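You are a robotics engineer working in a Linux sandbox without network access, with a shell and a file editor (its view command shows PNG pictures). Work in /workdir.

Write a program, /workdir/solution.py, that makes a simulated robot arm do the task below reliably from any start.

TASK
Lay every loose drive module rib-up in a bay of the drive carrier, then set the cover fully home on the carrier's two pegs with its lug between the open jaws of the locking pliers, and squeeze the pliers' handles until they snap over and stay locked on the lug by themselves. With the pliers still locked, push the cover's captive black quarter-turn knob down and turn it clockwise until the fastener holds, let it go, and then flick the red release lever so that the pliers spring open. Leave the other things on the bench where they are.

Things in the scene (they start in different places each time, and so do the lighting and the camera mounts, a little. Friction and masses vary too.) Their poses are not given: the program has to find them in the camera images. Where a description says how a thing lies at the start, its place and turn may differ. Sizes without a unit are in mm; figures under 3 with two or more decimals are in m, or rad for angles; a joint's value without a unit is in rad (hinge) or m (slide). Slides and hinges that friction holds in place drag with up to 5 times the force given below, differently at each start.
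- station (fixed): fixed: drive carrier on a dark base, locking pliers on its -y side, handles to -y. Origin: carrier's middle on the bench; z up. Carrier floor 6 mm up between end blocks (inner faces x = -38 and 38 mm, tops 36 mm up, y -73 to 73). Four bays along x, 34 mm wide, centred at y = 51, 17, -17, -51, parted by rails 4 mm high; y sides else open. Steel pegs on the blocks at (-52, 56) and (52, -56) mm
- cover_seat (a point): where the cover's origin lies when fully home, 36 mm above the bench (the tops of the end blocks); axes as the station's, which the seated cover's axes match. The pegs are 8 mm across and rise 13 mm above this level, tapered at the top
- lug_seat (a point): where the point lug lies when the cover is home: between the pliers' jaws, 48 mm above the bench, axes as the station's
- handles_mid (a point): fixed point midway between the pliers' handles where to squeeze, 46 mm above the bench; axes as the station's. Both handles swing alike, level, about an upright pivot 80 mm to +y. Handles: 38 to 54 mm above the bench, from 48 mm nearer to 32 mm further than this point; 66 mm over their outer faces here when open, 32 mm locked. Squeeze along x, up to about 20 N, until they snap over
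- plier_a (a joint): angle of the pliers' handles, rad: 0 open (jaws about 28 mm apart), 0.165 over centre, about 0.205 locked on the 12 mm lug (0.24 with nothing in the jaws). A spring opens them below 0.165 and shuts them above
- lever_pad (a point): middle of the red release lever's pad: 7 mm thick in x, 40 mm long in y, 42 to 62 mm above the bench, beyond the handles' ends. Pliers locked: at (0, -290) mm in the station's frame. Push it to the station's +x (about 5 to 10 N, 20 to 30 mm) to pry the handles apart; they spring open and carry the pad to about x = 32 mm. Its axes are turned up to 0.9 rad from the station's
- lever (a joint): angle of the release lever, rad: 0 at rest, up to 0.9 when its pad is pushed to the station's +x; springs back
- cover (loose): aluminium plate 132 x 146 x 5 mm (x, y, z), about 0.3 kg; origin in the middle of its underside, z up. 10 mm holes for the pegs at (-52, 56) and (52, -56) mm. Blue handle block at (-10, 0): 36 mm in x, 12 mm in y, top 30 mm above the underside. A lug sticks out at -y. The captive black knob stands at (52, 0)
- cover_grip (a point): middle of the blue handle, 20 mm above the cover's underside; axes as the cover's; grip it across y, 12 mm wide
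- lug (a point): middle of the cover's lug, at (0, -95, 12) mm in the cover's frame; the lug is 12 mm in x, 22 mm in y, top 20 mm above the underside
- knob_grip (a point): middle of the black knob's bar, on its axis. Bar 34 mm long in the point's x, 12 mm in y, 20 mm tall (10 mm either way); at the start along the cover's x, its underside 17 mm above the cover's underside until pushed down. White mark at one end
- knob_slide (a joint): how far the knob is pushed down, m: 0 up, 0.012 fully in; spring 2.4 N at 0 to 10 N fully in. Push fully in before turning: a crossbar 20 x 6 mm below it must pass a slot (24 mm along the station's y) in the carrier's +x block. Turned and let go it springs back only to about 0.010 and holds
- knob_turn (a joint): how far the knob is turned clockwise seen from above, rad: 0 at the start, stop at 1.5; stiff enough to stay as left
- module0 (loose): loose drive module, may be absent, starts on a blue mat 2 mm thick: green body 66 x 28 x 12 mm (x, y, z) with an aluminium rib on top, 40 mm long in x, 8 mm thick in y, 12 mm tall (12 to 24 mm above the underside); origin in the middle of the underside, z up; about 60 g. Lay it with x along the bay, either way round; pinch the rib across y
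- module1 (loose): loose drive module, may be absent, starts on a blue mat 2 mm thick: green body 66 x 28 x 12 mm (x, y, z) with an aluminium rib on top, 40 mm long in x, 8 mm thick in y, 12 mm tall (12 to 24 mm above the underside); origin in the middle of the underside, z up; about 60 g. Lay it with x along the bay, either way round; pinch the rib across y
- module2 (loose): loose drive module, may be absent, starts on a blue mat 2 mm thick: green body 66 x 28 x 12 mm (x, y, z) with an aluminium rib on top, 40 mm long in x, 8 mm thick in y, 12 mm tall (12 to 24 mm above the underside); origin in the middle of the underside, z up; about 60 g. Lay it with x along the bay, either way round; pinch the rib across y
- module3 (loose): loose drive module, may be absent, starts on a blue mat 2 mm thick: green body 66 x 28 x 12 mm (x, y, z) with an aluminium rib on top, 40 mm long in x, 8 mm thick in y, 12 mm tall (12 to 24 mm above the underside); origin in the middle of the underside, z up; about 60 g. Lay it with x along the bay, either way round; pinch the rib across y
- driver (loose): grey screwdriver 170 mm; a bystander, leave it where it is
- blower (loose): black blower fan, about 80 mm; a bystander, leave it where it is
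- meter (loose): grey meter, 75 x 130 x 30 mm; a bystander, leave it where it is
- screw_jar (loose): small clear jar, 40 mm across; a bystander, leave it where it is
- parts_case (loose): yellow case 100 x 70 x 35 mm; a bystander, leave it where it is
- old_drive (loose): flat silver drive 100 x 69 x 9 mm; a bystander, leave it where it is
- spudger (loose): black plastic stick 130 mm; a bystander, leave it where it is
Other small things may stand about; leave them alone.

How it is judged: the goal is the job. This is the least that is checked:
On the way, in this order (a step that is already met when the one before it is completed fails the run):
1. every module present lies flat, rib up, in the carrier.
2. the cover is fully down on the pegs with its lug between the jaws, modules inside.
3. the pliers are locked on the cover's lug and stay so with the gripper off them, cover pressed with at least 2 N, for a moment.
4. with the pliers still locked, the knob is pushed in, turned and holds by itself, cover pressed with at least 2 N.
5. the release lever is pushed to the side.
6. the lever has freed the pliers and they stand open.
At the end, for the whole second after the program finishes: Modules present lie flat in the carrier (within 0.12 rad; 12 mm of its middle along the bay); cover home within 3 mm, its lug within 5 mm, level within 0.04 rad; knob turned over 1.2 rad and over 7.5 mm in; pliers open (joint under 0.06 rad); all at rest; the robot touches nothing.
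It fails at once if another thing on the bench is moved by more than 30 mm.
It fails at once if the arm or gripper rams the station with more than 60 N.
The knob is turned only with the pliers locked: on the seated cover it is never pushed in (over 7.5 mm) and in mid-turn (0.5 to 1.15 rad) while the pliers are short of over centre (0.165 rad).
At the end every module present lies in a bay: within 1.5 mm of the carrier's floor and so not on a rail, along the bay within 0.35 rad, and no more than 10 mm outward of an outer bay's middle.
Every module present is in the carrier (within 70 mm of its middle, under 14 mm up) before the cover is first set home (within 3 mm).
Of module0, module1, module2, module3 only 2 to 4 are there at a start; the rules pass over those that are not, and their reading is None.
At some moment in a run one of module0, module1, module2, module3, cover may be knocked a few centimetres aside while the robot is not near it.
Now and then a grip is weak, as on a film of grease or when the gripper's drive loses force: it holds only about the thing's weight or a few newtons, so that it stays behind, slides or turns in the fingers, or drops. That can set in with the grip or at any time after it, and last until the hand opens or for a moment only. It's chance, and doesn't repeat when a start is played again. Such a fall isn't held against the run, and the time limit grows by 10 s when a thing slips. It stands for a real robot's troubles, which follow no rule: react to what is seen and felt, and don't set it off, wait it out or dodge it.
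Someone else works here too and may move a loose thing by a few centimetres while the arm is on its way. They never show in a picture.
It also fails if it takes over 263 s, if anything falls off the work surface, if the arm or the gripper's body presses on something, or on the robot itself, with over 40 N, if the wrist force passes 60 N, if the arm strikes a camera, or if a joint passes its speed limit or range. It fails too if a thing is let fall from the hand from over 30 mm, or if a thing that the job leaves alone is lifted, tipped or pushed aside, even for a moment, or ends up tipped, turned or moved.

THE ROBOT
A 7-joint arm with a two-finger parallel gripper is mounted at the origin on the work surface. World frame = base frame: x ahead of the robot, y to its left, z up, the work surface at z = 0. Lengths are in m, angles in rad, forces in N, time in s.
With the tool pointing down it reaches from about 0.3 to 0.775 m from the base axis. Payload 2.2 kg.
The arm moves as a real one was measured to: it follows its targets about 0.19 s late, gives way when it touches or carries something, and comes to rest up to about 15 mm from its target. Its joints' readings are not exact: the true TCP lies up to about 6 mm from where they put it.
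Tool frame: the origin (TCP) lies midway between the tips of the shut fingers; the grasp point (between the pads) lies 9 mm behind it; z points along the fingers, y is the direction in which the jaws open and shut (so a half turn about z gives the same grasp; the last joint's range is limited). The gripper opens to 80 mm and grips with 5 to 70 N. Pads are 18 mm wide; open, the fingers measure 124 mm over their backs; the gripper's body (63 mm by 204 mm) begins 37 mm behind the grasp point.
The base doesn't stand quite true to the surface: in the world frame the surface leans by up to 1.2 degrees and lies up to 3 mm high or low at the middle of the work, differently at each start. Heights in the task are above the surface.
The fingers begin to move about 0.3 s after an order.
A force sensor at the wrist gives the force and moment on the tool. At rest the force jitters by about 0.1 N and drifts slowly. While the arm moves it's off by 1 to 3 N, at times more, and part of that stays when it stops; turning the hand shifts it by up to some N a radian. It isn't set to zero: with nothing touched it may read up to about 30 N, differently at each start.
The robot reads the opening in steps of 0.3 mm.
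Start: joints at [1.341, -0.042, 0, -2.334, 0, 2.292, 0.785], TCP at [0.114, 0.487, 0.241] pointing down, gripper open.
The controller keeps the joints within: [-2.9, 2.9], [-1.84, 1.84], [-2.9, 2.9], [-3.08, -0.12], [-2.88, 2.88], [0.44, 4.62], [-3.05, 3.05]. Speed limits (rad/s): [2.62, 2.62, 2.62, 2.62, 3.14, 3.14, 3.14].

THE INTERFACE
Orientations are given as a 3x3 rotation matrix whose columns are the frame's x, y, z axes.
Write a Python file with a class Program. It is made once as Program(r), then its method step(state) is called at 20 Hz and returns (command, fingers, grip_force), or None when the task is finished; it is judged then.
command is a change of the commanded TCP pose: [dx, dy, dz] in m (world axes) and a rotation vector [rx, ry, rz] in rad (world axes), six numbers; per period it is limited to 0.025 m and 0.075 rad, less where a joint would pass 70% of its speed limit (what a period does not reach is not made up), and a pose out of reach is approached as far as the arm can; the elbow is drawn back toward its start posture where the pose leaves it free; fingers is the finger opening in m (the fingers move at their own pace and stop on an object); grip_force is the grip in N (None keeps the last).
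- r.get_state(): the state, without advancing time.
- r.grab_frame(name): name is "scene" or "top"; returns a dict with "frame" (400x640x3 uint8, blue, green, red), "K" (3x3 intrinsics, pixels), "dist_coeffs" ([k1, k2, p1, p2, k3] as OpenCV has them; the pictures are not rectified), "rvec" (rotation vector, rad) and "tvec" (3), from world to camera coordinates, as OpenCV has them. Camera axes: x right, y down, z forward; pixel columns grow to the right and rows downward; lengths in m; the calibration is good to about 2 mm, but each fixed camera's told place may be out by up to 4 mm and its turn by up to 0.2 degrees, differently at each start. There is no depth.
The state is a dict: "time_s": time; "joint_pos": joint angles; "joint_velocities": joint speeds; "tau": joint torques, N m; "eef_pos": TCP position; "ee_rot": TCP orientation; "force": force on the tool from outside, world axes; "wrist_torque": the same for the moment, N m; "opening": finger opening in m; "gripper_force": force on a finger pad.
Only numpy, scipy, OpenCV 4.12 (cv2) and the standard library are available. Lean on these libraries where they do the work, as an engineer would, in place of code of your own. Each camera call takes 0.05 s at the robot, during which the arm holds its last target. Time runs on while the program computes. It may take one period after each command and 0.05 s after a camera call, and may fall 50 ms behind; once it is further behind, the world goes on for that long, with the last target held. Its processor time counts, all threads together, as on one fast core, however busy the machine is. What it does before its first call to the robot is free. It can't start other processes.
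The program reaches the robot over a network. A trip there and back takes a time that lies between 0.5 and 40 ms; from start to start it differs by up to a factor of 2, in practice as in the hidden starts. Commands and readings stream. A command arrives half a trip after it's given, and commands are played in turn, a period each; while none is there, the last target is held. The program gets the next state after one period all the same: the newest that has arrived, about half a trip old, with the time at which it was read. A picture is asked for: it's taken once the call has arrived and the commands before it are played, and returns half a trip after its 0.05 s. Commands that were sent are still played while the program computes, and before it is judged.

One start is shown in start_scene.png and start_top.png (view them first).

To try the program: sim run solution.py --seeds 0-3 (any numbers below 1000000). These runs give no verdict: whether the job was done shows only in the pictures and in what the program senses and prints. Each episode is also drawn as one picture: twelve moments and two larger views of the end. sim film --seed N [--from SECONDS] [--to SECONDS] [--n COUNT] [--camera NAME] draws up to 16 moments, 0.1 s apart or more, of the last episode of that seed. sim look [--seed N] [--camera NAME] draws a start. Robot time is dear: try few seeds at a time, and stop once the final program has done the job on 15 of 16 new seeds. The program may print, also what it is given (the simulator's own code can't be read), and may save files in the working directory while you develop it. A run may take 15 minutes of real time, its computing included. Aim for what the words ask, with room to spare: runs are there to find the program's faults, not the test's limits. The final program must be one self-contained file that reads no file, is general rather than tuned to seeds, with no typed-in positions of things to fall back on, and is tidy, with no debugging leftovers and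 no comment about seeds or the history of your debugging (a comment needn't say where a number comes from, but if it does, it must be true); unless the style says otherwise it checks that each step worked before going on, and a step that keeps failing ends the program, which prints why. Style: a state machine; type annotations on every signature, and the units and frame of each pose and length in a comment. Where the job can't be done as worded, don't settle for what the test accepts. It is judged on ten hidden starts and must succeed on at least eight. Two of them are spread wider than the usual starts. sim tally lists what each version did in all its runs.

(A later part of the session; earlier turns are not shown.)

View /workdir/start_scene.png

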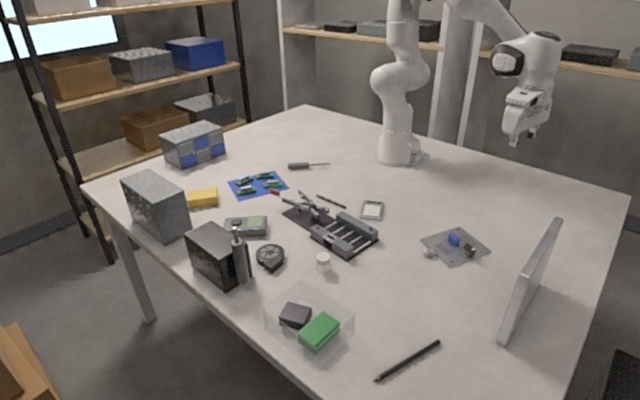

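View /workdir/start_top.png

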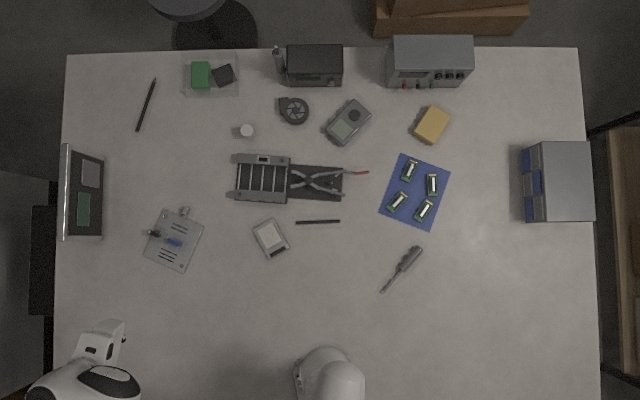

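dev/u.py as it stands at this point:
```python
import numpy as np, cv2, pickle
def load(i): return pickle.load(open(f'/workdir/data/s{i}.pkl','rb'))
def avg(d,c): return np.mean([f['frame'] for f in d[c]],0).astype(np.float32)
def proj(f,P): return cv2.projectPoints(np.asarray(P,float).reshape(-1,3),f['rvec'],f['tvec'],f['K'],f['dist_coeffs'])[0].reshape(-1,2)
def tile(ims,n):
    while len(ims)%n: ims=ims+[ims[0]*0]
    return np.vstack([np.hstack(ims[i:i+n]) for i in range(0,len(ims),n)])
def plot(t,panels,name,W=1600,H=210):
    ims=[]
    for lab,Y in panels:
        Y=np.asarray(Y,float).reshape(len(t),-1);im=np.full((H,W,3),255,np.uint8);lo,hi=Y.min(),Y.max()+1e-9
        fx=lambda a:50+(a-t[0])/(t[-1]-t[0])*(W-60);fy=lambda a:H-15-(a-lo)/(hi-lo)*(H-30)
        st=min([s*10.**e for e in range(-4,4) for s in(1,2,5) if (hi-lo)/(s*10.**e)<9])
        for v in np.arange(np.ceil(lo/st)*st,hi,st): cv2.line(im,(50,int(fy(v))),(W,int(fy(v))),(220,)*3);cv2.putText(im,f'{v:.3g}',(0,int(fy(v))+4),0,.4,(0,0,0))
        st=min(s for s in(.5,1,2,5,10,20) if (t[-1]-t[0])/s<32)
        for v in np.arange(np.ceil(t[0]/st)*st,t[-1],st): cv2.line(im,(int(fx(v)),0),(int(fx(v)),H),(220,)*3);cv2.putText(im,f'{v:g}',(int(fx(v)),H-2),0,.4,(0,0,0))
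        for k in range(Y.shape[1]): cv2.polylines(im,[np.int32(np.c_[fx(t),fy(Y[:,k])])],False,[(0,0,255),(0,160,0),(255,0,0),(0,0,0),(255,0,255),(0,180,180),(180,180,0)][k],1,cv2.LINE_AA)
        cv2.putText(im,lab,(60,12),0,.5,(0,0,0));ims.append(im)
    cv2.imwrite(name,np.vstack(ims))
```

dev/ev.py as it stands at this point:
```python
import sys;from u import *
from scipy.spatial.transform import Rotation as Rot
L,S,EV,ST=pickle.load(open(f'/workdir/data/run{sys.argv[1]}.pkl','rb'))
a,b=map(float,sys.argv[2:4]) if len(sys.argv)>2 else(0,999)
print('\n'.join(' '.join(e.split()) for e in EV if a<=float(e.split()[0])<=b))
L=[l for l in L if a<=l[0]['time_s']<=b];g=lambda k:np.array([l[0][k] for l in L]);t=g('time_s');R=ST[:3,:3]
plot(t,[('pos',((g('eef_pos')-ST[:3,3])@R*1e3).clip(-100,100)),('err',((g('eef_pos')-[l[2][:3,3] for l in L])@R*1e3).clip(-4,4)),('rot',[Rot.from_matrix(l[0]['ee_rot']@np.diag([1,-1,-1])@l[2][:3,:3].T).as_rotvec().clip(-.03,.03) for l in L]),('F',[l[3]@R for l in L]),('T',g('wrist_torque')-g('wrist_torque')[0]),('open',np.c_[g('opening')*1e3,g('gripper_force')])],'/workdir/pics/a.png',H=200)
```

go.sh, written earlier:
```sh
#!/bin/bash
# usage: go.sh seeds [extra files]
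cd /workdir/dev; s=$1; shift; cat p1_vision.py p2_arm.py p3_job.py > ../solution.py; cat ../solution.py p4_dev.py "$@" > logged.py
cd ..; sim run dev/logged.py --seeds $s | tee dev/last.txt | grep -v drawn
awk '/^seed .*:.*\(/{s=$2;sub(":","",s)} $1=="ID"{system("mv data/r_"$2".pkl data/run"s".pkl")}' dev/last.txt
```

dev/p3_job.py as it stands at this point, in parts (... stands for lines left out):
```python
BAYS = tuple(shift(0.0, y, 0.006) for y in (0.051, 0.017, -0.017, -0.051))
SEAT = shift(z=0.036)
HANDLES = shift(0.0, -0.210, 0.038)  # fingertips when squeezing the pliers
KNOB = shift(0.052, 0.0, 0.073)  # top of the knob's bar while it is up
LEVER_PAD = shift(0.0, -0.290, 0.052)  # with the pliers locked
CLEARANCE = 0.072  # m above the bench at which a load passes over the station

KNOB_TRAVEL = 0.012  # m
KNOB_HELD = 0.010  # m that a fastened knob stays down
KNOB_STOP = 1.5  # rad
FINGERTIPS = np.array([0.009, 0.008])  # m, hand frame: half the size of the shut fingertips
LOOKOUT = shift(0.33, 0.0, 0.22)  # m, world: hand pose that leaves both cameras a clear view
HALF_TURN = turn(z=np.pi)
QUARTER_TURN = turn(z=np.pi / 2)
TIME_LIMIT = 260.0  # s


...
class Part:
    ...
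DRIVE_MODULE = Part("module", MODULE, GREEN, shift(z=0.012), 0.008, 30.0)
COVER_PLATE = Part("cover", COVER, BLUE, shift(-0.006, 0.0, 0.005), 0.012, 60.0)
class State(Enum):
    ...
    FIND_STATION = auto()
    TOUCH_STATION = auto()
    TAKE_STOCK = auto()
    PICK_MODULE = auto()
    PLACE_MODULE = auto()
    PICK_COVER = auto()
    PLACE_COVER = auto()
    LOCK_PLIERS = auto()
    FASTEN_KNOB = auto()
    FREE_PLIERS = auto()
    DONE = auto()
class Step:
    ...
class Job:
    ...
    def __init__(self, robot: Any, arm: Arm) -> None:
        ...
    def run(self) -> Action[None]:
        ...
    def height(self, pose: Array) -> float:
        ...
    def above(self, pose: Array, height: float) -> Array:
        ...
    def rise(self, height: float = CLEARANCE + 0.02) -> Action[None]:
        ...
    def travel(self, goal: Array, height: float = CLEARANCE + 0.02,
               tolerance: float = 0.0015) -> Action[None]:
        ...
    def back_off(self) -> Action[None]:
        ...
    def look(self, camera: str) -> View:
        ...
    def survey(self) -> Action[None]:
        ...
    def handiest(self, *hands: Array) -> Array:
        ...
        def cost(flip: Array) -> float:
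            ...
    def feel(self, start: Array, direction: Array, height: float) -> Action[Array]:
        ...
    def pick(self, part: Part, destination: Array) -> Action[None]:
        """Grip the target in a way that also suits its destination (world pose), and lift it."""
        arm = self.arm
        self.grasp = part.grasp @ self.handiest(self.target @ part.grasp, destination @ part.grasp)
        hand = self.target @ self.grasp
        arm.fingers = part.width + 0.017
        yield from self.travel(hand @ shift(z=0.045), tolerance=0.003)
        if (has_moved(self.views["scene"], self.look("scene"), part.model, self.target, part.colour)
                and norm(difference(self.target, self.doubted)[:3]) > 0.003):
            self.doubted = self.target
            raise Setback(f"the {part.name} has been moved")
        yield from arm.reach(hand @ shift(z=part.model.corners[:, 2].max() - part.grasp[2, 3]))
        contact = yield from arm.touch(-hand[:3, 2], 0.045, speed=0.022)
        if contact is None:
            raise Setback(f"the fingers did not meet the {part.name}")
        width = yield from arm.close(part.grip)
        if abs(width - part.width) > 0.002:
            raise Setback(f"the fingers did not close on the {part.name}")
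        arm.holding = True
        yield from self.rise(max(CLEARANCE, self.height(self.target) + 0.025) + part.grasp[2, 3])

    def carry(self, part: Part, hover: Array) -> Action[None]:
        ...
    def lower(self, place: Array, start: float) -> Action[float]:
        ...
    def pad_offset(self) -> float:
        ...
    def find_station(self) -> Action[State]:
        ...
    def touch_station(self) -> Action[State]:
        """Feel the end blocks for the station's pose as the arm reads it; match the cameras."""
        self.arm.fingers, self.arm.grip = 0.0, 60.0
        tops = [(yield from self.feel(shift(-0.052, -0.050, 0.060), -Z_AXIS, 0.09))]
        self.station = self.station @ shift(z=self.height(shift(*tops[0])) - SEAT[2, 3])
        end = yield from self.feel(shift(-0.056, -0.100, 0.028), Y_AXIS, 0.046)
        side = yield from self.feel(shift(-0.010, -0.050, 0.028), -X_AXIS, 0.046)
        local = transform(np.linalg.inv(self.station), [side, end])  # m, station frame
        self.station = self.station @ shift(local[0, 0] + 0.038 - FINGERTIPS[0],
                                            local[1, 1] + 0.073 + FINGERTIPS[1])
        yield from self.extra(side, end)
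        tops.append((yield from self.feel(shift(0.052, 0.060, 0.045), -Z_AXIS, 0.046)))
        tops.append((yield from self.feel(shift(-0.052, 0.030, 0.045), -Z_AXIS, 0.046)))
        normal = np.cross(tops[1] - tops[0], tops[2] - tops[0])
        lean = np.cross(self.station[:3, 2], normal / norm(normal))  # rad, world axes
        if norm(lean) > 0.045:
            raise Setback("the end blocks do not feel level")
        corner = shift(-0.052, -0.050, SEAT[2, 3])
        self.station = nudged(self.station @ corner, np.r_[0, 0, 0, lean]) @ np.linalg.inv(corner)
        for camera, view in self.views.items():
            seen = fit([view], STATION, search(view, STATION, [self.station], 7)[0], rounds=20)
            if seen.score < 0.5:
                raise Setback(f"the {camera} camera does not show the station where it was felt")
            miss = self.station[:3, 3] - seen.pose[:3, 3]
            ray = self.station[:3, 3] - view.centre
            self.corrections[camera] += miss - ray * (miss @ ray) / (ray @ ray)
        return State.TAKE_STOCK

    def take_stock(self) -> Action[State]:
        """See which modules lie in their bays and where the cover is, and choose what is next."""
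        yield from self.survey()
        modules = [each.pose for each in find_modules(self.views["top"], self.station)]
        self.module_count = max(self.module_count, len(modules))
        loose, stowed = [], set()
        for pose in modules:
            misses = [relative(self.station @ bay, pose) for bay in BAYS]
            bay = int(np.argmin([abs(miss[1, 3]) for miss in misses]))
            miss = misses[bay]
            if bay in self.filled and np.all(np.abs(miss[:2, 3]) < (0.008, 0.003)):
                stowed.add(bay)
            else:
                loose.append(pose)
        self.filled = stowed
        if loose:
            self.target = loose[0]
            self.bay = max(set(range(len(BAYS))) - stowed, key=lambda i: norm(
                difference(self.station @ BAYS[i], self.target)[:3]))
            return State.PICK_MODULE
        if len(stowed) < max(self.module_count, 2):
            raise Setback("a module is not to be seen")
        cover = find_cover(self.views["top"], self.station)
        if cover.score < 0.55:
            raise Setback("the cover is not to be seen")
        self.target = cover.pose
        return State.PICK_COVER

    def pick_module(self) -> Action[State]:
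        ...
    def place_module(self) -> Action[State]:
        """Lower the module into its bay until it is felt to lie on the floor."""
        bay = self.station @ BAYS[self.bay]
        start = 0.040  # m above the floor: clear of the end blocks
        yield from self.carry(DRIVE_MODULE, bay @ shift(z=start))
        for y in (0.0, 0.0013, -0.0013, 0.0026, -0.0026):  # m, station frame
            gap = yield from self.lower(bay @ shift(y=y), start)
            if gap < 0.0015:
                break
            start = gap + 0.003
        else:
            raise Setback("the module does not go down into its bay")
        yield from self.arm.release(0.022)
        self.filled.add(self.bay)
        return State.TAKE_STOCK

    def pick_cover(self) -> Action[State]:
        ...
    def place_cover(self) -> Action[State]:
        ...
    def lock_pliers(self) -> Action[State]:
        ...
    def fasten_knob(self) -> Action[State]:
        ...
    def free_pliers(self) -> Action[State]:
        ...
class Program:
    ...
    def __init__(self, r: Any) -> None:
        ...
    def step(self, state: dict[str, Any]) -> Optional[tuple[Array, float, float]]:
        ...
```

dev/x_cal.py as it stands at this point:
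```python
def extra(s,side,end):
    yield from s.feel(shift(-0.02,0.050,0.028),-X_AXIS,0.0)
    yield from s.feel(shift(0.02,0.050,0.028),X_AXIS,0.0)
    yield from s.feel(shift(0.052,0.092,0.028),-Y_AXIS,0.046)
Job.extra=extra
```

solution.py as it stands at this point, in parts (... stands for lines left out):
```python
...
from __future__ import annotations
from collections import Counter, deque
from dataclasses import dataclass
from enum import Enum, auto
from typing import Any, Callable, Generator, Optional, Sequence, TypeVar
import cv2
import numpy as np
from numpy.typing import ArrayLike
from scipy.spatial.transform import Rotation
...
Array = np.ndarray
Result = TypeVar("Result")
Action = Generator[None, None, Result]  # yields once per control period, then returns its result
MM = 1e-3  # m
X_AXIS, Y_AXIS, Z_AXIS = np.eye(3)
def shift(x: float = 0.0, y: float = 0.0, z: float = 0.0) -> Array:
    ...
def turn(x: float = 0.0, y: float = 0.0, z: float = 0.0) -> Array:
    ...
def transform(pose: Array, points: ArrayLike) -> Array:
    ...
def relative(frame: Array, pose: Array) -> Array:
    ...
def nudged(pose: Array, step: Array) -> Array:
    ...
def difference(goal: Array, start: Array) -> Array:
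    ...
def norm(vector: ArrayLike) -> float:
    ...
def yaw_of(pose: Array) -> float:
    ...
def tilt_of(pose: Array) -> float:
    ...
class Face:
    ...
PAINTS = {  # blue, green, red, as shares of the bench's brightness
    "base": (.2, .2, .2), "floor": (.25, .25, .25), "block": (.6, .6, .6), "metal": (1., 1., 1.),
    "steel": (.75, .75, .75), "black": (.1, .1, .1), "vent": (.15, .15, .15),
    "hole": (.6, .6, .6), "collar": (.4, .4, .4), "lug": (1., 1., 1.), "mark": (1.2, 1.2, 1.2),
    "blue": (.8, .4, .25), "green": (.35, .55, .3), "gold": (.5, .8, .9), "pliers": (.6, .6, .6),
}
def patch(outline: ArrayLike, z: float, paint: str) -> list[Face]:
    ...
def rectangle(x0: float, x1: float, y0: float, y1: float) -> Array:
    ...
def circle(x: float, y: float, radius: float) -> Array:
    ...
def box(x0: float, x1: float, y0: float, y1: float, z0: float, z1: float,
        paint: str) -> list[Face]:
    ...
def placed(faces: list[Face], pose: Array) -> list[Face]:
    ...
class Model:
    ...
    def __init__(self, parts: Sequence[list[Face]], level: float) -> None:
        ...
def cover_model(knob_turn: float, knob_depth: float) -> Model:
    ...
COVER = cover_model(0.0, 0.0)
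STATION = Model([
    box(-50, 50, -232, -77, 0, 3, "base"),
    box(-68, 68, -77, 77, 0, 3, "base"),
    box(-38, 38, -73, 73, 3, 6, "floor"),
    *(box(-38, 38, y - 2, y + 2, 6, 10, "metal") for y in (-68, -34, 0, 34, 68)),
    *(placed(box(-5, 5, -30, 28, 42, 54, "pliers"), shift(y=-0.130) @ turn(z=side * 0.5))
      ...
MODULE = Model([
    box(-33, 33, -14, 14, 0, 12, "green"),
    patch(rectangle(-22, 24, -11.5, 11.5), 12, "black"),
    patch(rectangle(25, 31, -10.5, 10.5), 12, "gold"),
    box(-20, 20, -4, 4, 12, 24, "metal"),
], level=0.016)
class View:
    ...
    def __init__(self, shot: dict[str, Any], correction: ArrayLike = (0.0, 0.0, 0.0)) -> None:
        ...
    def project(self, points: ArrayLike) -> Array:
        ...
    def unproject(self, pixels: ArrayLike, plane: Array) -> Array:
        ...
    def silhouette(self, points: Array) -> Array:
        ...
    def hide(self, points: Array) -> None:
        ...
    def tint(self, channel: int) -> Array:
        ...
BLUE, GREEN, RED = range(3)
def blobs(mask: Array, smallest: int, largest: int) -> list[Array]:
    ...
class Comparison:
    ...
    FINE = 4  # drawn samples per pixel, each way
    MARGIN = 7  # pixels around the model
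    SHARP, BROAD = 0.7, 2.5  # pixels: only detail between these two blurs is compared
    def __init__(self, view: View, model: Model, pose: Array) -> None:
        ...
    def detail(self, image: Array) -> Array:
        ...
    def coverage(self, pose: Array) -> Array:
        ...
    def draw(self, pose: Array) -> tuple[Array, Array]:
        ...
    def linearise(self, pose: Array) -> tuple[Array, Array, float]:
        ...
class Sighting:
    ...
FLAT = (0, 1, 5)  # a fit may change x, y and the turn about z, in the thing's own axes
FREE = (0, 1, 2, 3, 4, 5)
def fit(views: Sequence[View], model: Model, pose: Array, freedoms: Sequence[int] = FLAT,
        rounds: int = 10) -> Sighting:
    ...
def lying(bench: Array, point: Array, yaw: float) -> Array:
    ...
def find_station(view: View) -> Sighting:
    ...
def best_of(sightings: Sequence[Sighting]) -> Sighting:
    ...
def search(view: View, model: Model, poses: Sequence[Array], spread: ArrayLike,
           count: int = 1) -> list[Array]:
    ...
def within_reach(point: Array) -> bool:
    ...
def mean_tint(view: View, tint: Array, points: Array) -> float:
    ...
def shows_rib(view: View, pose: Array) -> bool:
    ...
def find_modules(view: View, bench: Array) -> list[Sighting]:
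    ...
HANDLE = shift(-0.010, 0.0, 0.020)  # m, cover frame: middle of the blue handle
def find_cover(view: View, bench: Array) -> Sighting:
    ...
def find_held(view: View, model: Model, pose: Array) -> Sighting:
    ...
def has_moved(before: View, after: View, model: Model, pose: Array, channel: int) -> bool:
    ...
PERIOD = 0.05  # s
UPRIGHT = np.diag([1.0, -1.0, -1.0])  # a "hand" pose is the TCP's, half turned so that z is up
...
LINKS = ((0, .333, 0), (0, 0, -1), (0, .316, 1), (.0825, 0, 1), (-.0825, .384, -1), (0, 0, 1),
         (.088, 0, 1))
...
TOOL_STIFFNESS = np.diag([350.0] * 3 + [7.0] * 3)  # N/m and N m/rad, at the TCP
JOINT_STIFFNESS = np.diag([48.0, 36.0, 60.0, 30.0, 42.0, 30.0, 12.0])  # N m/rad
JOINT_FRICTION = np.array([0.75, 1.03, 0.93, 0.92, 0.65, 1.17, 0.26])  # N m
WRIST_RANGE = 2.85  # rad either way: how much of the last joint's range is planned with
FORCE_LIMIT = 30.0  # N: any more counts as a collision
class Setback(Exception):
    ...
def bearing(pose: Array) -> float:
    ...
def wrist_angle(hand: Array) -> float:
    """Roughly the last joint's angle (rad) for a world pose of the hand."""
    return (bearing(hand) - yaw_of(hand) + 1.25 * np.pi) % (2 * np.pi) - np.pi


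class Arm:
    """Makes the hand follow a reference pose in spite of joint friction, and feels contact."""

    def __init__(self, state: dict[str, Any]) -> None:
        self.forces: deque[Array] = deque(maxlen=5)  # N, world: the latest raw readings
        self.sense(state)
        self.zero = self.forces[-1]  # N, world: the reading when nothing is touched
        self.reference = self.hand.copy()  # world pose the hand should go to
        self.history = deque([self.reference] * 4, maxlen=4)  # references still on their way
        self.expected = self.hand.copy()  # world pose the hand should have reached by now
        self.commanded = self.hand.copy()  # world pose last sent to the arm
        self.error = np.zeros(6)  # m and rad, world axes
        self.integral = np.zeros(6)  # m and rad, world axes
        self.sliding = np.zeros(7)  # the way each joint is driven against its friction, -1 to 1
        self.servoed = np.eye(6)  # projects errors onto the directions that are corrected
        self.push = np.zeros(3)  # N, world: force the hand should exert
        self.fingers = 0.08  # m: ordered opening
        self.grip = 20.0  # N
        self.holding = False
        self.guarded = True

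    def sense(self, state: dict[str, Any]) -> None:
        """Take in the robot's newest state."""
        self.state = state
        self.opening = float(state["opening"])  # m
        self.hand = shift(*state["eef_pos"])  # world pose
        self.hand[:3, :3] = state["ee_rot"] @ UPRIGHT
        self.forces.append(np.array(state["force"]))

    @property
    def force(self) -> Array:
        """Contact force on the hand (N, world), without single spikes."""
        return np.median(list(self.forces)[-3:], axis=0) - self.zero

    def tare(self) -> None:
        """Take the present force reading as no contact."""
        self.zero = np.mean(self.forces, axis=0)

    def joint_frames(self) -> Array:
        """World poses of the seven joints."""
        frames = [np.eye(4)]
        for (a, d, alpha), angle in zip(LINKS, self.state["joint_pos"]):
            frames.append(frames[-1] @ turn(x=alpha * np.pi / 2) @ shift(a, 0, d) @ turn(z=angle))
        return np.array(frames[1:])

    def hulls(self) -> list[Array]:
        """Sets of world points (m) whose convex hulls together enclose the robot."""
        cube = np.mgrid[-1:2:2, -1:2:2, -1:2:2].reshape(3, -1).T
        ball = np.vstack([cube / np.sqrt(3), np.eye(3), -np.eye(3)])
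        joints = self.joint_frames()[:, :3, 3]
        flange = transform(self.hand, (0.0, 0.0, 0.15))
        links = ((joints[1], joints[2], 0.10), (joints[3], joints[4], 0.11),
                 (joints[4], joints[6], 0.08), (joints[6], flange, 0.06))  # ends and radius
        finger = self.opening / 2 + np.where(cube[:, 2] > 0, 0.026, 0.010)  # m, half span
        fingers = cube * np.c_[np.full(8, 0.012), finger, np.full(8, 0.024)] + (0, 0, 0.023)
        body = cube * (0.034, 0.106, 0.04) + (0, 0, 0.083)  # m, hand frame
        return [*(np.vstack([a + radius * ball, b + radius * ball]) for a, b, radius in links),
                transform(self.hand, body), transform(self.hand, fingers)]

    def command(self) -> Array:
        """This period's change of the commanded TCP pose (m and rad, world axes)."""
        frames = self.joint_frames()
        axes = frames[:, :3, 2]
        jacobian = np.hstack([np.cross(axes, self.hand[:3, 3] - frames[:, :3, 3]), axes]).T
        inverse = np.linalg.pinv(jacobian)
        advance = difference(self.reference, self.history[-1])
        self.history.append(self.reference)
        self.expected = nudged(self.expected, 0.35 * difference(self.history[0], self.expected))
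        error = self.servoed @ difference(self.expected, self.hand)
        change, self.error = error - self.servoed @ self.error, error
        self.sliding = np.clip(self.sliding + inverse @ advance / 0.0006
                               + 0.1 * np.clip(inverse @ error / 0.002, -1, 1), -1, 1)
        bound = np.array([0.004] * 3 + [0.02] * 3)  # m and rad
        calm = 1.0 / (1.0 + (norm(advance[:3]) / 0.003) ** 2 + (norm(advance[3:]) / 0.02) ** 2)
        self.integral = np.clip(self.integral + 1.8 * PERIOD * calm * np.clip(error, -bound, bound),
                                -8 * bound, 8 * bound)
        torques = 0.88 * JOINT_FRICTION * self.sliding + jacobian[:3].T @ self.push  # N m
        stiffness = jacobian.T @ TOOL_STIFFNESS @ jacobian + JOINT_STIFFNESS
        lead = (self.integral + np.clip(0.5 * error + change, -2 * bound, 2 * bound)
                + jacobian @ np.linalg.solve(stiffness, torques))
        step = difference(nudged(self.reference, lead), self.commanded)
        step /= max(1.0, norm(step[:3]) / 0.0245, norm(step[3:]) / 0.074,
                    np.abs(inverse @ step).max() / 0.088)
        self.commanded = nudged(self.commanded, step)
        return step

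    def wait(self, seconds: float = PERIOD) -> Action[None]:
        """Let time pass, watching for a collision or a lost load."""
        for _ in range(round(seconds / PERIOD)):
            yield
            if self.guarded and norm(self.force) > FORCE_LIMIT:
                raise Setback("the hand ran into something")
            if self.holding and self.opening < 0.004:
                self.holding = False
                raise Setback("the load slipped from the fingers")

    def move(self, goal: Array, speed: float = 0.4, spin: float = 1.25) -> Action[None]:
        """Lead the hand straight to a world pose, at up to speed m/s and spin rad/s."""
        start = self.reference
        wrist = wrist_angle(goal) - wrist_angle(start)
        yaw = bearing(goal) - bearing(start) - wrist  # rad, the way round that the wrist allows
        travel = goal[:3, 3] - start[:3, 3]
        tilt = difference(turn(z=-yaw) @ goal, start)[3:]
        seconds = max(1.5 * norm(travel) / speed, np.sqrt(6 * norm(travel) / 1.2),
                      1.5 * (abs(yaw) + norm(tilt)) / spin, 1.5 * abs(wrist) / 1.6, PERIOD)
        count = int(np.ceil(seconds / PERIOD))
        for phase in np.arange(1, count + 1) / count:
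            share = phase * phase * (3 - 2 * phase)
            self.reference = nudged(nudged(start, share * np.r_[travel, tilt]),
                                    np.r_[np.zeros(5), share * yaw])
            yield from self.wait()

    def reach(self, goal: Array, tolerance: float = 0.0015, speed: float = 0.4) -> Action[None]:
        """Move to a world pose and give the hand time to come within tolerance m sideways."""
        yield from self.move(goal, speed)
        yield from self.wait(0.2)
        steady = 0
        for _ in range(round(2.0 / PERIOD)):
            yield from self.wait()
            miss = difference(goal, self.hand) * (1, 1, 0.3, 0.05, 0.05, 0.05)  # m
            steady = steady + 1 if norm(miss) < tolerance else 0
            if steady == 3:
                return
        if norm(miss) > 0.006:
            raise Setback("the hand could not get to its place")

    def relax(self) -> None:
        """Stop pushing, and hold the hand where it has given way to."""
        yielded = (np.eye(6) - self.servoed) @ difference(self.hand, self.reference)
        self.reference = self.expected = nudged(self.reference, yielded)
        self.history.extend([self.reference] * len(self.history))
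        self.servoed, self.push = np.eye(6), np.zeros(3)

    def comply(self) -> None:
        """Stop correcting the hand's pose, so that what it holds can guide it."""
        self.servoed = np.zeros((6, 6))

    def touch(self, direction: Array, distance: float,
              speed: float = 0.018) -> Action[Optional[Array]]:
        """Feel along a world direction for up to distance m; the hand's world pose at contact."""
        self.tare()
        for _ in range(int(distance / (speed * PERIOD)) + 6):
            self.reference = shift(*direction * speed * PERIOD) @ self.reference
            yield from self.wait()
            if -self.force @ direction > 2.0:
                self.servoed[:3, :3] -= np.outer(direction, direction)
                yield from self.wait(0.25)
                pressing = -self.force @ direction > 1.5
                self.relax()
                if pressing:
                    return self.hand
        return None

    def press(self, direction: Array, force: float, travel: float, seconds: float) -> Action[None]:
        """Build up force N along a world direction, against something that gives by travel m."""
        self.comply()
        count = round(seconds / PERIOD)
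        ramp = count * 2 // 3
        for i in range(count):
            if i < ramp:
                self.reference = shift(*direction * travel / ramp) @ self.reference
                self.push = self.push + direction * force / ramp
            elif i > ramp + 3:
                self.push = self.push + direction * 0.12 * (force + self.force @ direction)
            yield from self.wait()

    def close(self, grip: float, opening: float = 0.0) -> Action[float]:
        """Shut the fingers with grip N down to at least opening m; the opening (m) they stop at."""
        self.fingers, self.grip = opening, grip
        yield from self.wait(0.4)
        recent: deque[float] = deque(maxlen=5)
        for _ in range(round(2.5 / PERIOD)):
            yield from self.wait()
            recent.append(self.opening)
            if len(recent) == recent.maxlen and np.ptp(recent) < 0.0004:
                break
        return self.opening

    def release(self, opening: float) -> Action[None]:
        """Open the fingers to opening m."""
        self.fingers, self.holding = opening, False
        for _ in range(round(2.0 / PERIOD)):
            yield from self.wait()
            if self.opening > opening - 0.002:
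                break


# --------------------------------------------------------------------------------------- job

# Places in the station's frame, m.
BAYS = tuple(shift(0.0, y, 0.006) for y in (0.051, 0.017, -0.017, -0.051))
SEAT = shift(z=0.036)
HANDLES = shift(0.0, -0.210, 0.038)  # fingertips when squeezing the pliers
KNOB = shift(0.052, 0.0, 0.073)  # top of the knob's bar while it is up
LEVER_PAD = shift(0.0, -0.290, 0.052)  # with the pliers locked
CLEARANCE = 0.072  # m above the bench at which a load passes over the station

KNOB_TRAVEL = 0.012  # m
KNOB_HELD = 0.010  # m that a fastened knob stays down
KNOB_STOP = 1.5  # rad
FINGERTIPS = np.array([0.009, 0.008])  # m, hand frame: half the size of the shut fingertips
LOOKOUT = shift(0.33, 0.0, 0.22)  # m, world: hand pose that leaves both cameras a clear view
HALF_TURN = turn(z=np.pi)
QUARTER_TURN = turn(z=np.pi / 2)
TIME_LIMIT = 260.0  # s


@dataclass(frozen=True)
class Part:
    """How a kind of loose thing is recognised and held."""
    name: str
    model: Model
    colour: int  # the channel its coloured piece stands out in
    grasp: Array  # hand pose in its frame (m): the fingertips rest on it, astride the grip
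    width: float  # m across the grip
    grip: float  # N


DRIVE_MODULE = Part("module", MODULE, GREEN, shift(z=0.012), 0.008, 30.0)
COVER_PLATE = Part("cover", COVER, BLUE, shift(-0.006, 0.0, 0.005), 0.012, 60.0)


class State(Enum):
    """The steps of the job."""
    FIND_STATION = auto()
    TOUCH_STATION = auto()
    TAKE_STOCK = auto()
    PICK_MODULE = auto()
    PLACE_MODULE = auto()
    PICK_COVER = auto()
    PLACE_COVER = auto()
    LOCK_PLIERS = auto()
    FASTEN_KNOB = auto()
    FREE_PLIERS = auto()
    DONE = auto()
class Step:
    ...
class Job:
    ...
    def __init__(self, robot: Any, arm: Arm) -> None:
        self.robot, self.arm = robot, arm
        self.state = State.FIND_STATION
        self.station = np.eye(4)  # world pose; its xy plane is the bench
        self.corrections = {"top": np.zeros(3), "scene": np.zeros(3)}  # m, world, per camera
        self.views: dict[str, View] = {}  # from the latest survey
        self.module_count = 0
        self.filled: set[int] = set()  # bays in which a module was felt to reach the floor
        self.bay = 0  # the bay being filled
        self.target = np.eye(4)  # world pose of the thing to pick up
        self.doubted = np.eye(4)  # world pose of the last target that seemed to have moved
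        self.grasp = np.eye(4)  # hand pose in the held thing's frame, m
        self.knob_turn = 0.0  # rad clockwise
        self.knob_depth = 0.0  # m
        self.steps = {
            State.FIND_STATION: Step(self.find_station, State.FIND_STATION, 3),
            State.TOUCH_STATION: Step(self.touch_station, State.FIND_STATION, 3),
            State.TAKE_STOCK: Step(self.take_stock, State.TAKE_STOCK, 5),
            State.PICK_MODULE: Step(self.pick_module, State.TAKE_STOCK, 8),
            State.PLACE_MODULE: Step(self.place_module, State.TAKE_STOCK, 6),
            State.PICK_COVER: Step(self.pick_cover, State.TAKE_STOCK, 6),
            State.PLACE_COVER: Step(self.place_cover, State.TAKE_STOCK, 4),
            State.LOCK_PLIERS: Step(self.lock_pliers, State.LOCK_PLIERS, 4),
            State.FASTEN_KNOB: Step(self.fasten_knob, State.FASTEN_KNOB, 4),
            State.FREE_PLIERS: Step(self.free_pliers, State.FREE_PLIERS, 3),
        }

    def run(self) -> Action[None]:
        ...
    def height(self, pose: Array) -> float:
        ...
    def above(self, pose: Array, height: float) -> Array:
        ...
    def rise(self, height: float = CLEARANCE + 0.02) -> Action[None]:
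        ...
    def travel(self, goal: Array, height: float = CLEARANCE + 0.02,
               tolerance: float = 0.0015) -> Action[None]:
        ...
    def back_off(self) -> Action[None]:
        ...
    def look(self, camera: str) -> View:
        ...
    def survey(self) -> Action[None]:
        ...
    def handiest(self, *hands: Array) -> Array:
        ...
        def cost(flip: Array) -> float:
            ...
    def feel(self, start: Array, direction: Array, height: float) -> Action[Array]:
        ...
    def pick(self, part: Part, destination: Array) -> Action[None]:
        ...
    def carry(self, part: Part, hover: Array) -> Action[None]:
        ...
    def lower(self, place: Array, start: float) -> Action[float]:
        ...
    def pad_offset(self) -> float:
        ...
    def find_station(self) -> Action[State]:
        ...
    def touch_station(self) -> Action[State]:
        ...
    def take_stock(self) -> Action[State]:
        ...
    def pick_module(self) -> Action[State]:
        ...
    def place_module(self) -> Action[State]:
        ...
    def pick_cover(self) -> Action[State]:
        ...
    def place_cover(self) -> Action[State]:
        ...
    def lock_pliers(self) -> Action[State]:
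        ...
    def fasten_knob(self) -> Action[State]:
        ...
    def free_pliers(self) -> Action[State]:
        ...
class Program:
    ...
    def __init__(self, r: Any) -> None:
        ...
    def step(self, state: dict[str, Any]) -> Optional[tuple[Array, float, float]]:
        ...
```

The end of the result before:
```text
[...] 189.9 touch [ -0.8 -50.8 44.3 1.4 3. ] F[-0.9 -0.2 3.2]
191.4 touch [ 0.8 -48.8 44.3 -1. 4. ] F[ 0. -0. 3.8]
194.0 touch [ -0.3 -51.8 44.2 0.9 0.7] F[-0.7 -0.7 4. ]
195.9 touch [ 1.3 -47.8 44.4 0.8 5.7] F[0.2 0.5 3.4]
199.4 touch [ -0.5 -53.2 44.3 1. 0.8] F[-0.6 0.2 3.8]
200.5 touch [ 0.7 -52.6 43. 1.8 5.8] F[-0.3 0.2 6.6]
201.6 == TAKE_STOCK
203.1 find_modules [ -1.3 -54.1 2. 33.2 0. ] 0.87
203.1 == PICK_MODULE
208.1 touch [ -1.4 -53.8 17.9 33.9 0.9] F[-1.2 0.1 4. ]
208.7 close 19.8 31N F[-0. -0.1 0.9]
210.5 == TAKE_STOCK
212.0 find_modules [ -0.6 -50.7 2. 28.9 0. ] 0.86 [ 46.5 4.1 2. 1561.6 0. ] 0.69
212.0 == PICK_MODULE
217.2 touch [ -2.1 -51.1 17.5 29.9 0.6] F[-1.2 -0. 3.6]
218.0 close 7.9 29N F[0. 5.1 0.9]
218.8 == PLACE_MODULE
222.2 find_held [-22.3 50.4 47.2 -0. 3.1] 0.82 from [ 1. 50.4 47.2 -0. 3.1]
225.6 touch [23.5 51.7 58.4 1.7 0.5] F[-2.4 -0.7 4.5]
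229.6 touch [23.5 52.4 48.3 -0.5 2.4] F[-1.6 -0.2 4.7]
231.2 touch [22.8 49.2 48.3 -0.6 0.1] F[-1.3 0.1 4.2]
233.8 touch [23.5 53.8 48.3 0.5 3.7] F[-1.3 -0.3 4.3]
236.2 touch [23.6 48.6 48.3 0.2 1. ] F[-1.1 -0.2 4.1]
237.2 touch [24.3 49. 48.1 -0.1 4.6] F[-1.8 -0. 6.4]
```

```bash
cd /workdir/dev; cat > shots.py <<'E'
import sys;sys.path.insert(0,'/workdir')
from u import pickle,tile
from solution import *
np.set_printoptions(suppress=True,linewidth=200,precision=2)
def run(n):return pickle.load(open(f'/workdir/data/run{n}.pkl','rb'))
def view(s):
    v=View(s['shot'],s['corr'])
    for h in Arm(s['st']).hulls():v.hide(h)
    return v
def crop(s,P=None,h=45,sz=400,mask=True):
    v=view(s);c=v.project(transform(s['station'],(0,0,.04)) if P is None else P)[0]
    im=v.image.copy()
    if mask:im[v.clear==0]*=(.85,.85,1.1)
    a=(cv2.resize(cv2.getRectSubPix(im,(2*h,2*h),c.round().tolist()),(sz,sz),interpolation=cv2.INTER_CUBIC)*200).clip(0,255).astype('u1')
    return cv2.putText(a,f"{s['st']['time_s']:.1f} {s['state']}",(3,14),0,.5,(0,0,255))
def save(l,n=4,f='b'):cv2.imwrite(f'/workdir/pics/{f}.png',tile(l,n))
E
python3 -c "
from shots import *
L,S,E,ST=run(0)
save([crop(s) for s in S if s['state']=='PLACE_MODULE'][:4]+[crop(s,s['target'][:3,3]) for s in S if s['state']=='PICK_MODULE'][:4]+[crop(s) for s in S if s['state']=='TAKE_STOCK' and s['cam']=='top'][1:6:1][:3]+[crop(S[-2])])
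"; python3 ev.py 0 0 45 >/dev/null
```

View /workdir/pics/a.png

View /workdir/pics/b.png

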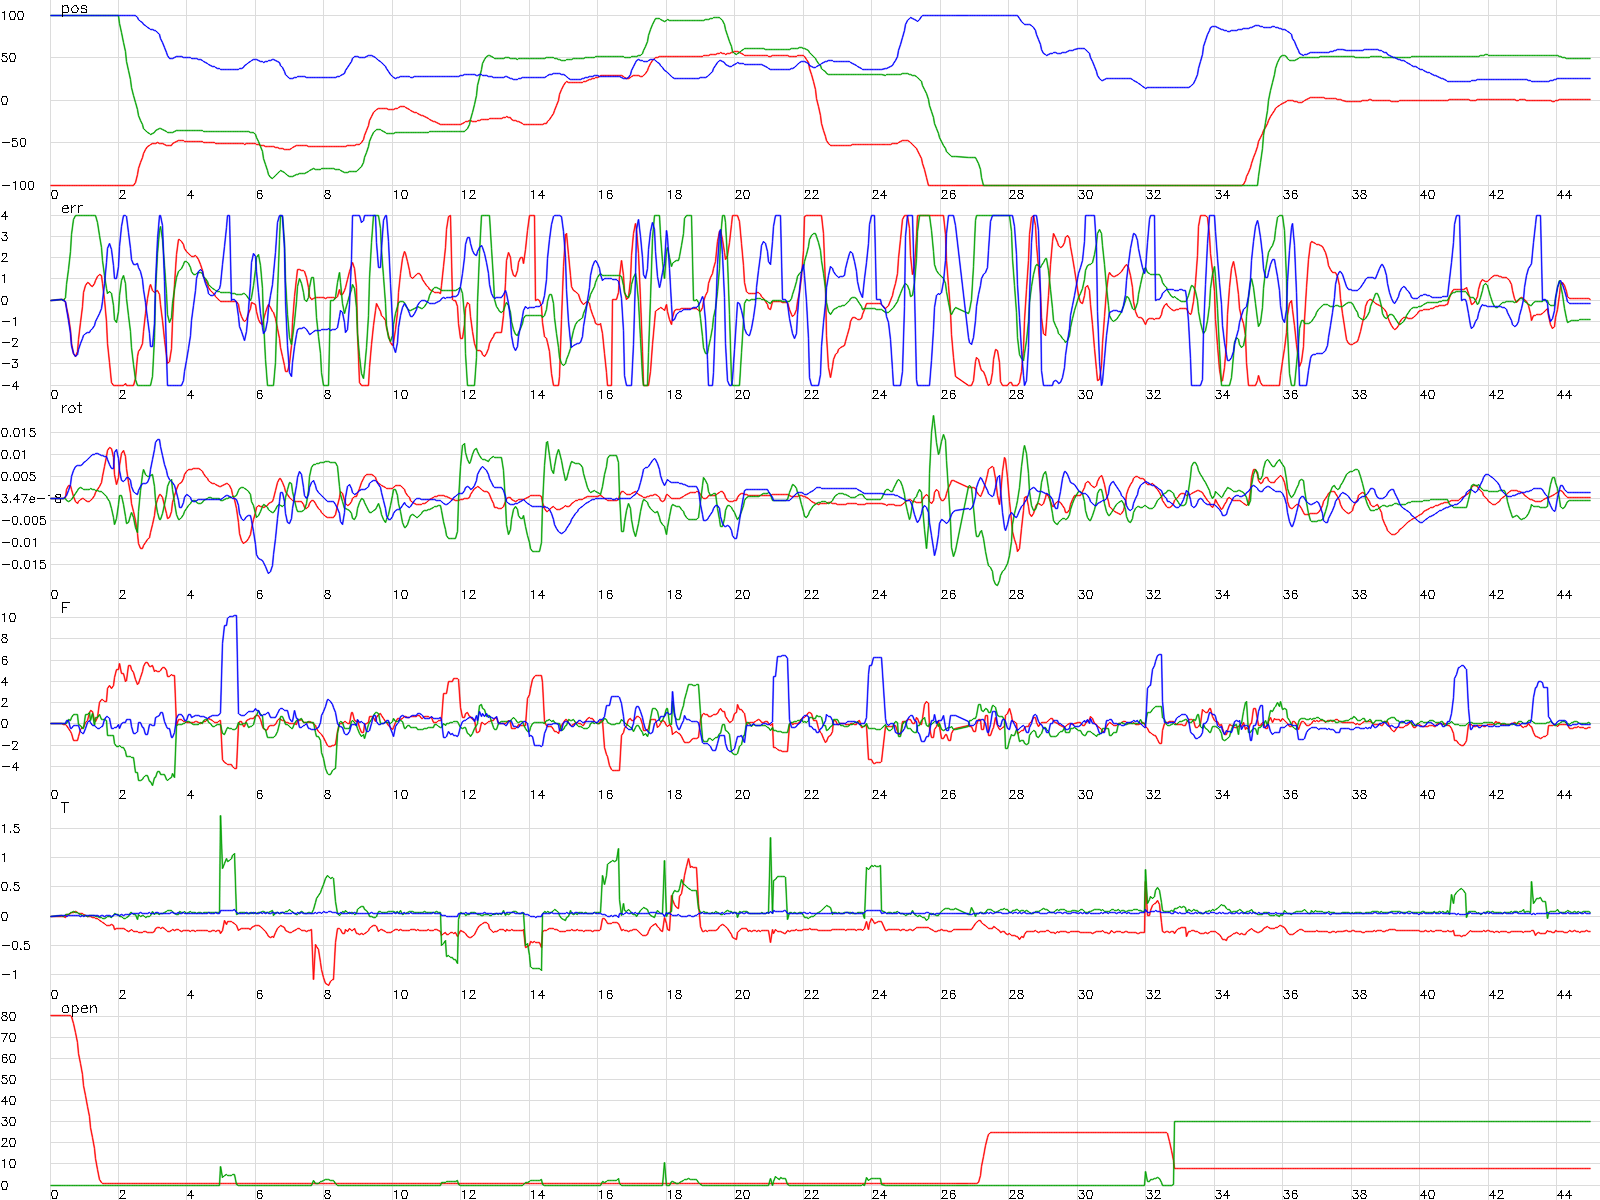

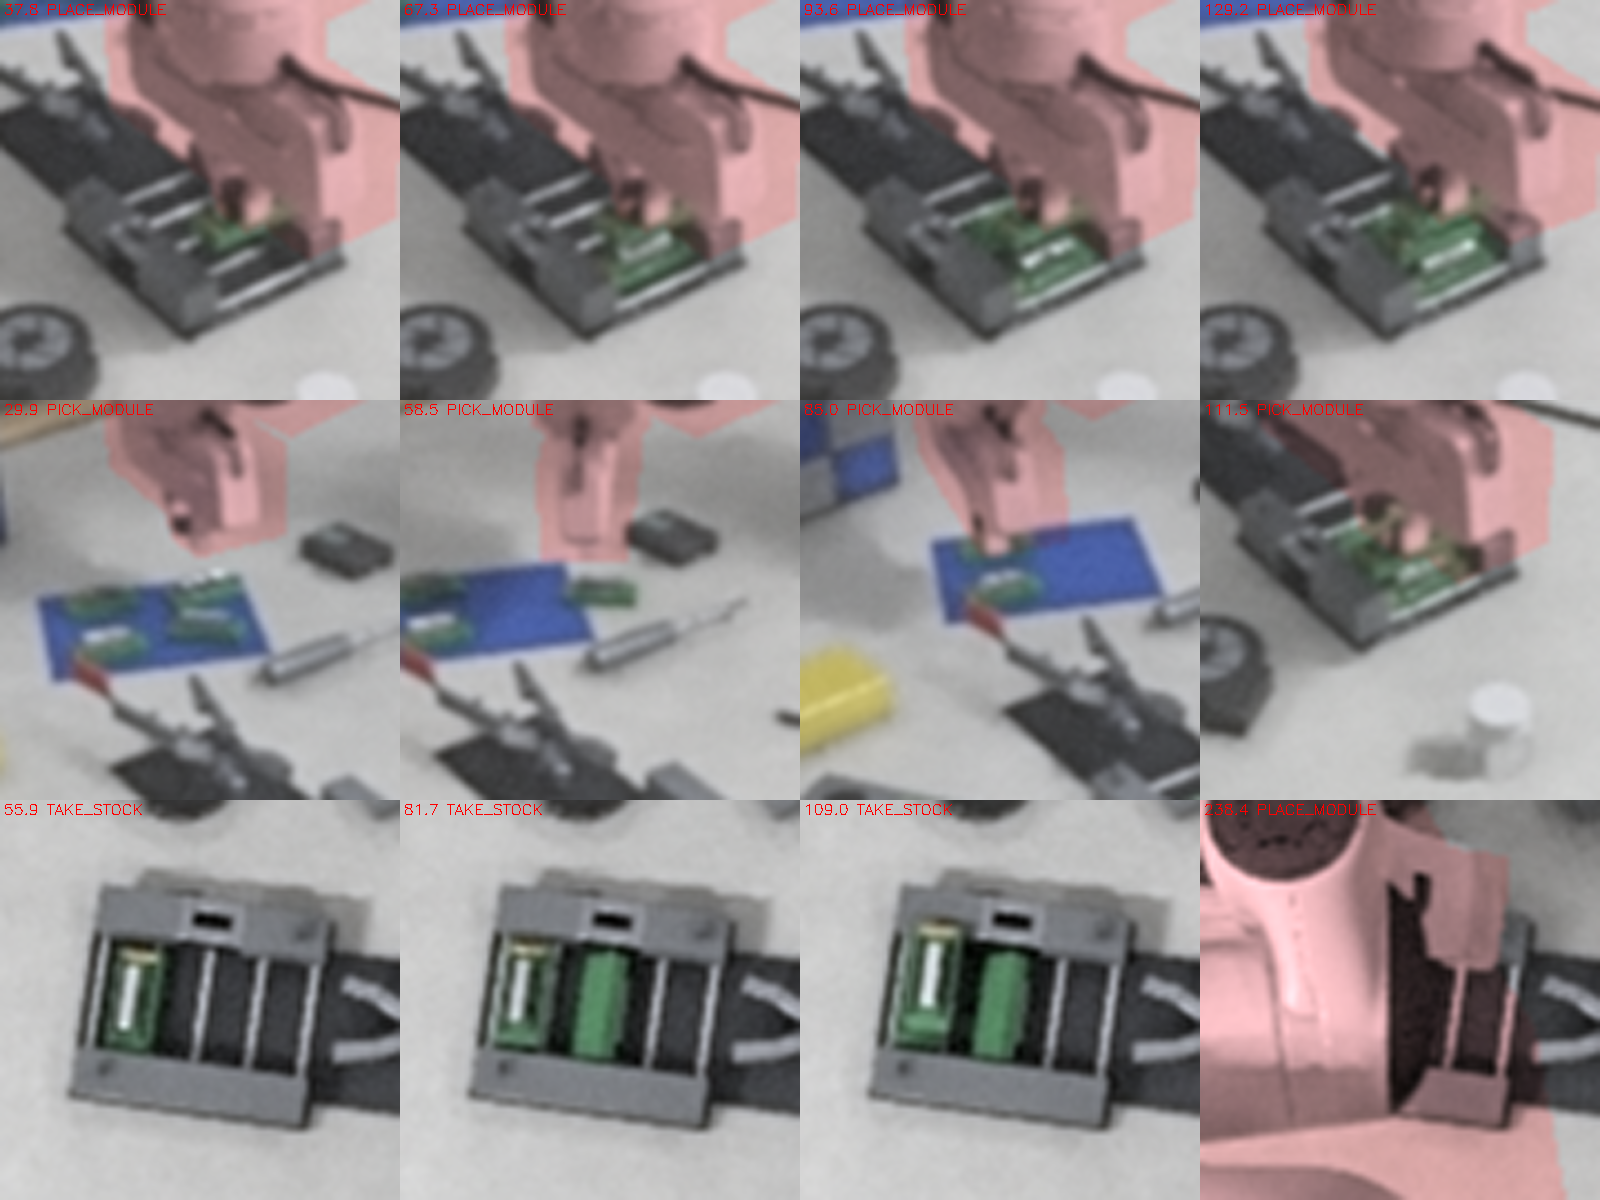

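```bash
cd /workdir/dev; cat > ed.py <<'E'
def edit(f,*pairs):
    s=open(f).read()
    for a,b in zip(pairs[::2],pairs[1::2]):
        assert s.count(a)==1,(s.count(a),a)
        s=s.replace(a,b)
    open(f,'w').write(s)
def between(f,a,b,new):
    s=open(f).read();i=s.index(a);j=s.index(b,i) if b else len(s);open(f,'w').write(s[:i]+new+s[j:])
E
python3 - <<'E'
from ed import *
edit('p3_job.py','[0.009, 0.008]','[0.009, 0.0143]','shift(-0.056, -0.100, 0.028)','shift(-0.054, -0.106, 0.028)',
'hand @ shift(z=0.045), tolerance=0.003','hand @ shift(z=0.075), tolerance=0.005',
'''        yield from self.carry(DRIVE_MODULE, bay @ shift(z=start))
''','''        yield from self.travel(bay @ shift(z=start) @ self.grasp, CLEARANCE + 0.012, 0.005)
''',
'set(range(len(BAYS))) - stowed,','set(range(len(BAYS))) - stowed,')
edit('x_cal.py','0.052,0.092','0.052,0.098')
E
cat > x_stop.py <<'E'
def bo(s):
    say('SETBACK');yield;raise SystemError('stop')
Job.back_off=bo
E
./go.sh 1 x_cal.py x_stop.py; python3 ev.py 1
```

```text
seed 1: ran (93.5 s, 0.57 s of it while the program computed)
  peaks (forces smoothed over 0.04 s; joint_speed as a share of its limit): {'wrist_N': 45.74, 'joint_speed': 0.49}; upsets: ['module3 knocked at 38.7 s']
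  printed:
    91.9 s, PICK_MODULE: the fingers did not close on the module
    Traceback (most recent call last):
      File "/workdir/dev/logged.py", line 815, in run
        self.state = yield from step.act()
                     ^^^^^^^^^^^^^^^^^^^^^
      File "/workdir/dev/logged.py", line 1020, in pick_module
        yield from self.pick(DRIVE_MODULE, self.station @ BAYS[self.bay])
      File "/workdir/dev/logged.py", line 917, in pick
        raise Setback(f"the fingers did not close on the {part.name}")
    program.Setback: the fingers did not close on the module
    
    During handling of the above exception, another exception occurred:
    
    Traceback (most recent call last):
      File "/workdir/dev/logged.py", line 1173, in step
        try:o=Base.step(s,st)
              ~~~~~~~~~^^^^^^
      File "/workdir/dev/logged.py", line 1137, in step
        next(self.routine)
        ~~~~^^^^^^^^^^^^^^
      File "/workdir/dev/logged.py", line 819, in run
        yield from self.back_off()
      File "/workdir/dev/logged.py", line 1193, in bo
        say('SETBACK');yield;raise SystemError('stop')
                             ^^^^^^^^^^^^^^^^^^^^^^^^^
    SystemError: stop
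    
    ID 179943 corr [ 6.1 -8.6 -0.8] [-0.3 -4.6  4.1] lean [ 10.6  -0.6 999.9]
1 run
0.0 == TOUCH_STATION
5.5 touch [-53. -50.3 38.5 0.6 1.9] F[-5.9 -1.7 13.4]
8.2 touch [-53.2 -97. 25.1 -1.2 8.7] F[ 0.5 -5.9 -0.8]
11.4 touch [-24. -50.2 28.4 -1.7 8.8] F[ 3.3 0.8 -1.3]
13.9 touch [-28.4 49. 28.1 -3. 12.1] F[ 4.7 0.3 -2.4]
16.1 touch [29.8 50.2 29.6 -1. 6.4] F[-4.4 -0.7 2.5]
19.1 touch [53.1 87.1 27.7 -0.6 6.3] F[ 0. 2.8 -0.5]
21.7 touch [50.7 59.9 35.1 -2.3 1.1] F[-2.4 -1. 5.9]
24.5 touch [-51.4 29. 36.1 -0.5 1.6] F[-3.3 -1.8 7.4]
24.7 == TAKE_STOCK
26.8 find_modules [ 30.4 -489.4 2. -238. 0. ] 0.95 [ 20. -412.5 2. 248.2 0. ] 0.94 [ 114.9 -402.2 2. -208.7 0. ] 0.92
26.8 == PICK_MODULE
32.4 touch [ 30.2 -488.9 15.2 -236. 3.3] F[-1.5 1.3 6.2]
33.2 close 7.9 30N F[-0.4 -0. 0.1]
34.0 == PLACE_MODULE
42.1 touch [ 1.1 51.3 17.8 -0.1 3.9] F[-0.8 -0.8 5.3]
42.7 == TAKE_STOCK
45.0 find_modules [ 84.9 -331.5 2. 2983. 0. ] 0.97 [ 20. -412.6 2. 252. 0. ] 0.94 [-1. 49.6 2. -2. 0. ] 0.81
45.0 == PICK_MODULE
50.5 touch [ 84.7 -331.4 12.4 -155.8 3.9] F[-1.6 0.8 6.1]
51.3 close 7.9 30N F[-0.2 0.4 -0.2]
52.1 == PLACE_MODULE
61.7 touch [ 0.8 17.3 17.9 -3141.4 2.2] F[-1. -0.7 5.5]
62.3 == TAKE_STOCK
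67.4 find_modules [ 19.9 -412.6 2. 244.4 0. ] 0.95 [-1.2 49.5 2. -9.8 0. ] 0.80 [ 5.1 18. 2. -3126.6 0. ] 0.80
67.4 == PICK_MODULE
72.7 touch [ 19. -412.1 14.7 244.9 4.3] F[-1.4 0.5 4.7]
73.5 close 7.9 30N F[ 0. -0.1 -0.1]
74.2 == PLACE_MODULE
81.8 touch [ 1.3 -16.5 17.9 -1.6 5.4] F[-1.1 -0.2 6.3]
82.4 == TAKE_STOCK
84.7 find_modules [ -1.1 -17.2 2. 11. 0. ] 0.87 [ -1.1 49.5 2. -10.4 0. ] 0.80 [ 0.7 18.2 2. 28.6 0. ] 0.79 [ 44. 0.8 2. -1576.4 0. ] 0.76
84.7 == PICK_MODULE
91.0 touch [ 44. 0.7 35.2 1565.6 6.1] F[-2.4 -0.9 6. ]
91.9 close 0.5 8N F[ 4.4 1.6 -4.3]
91.9 SETBACK
```

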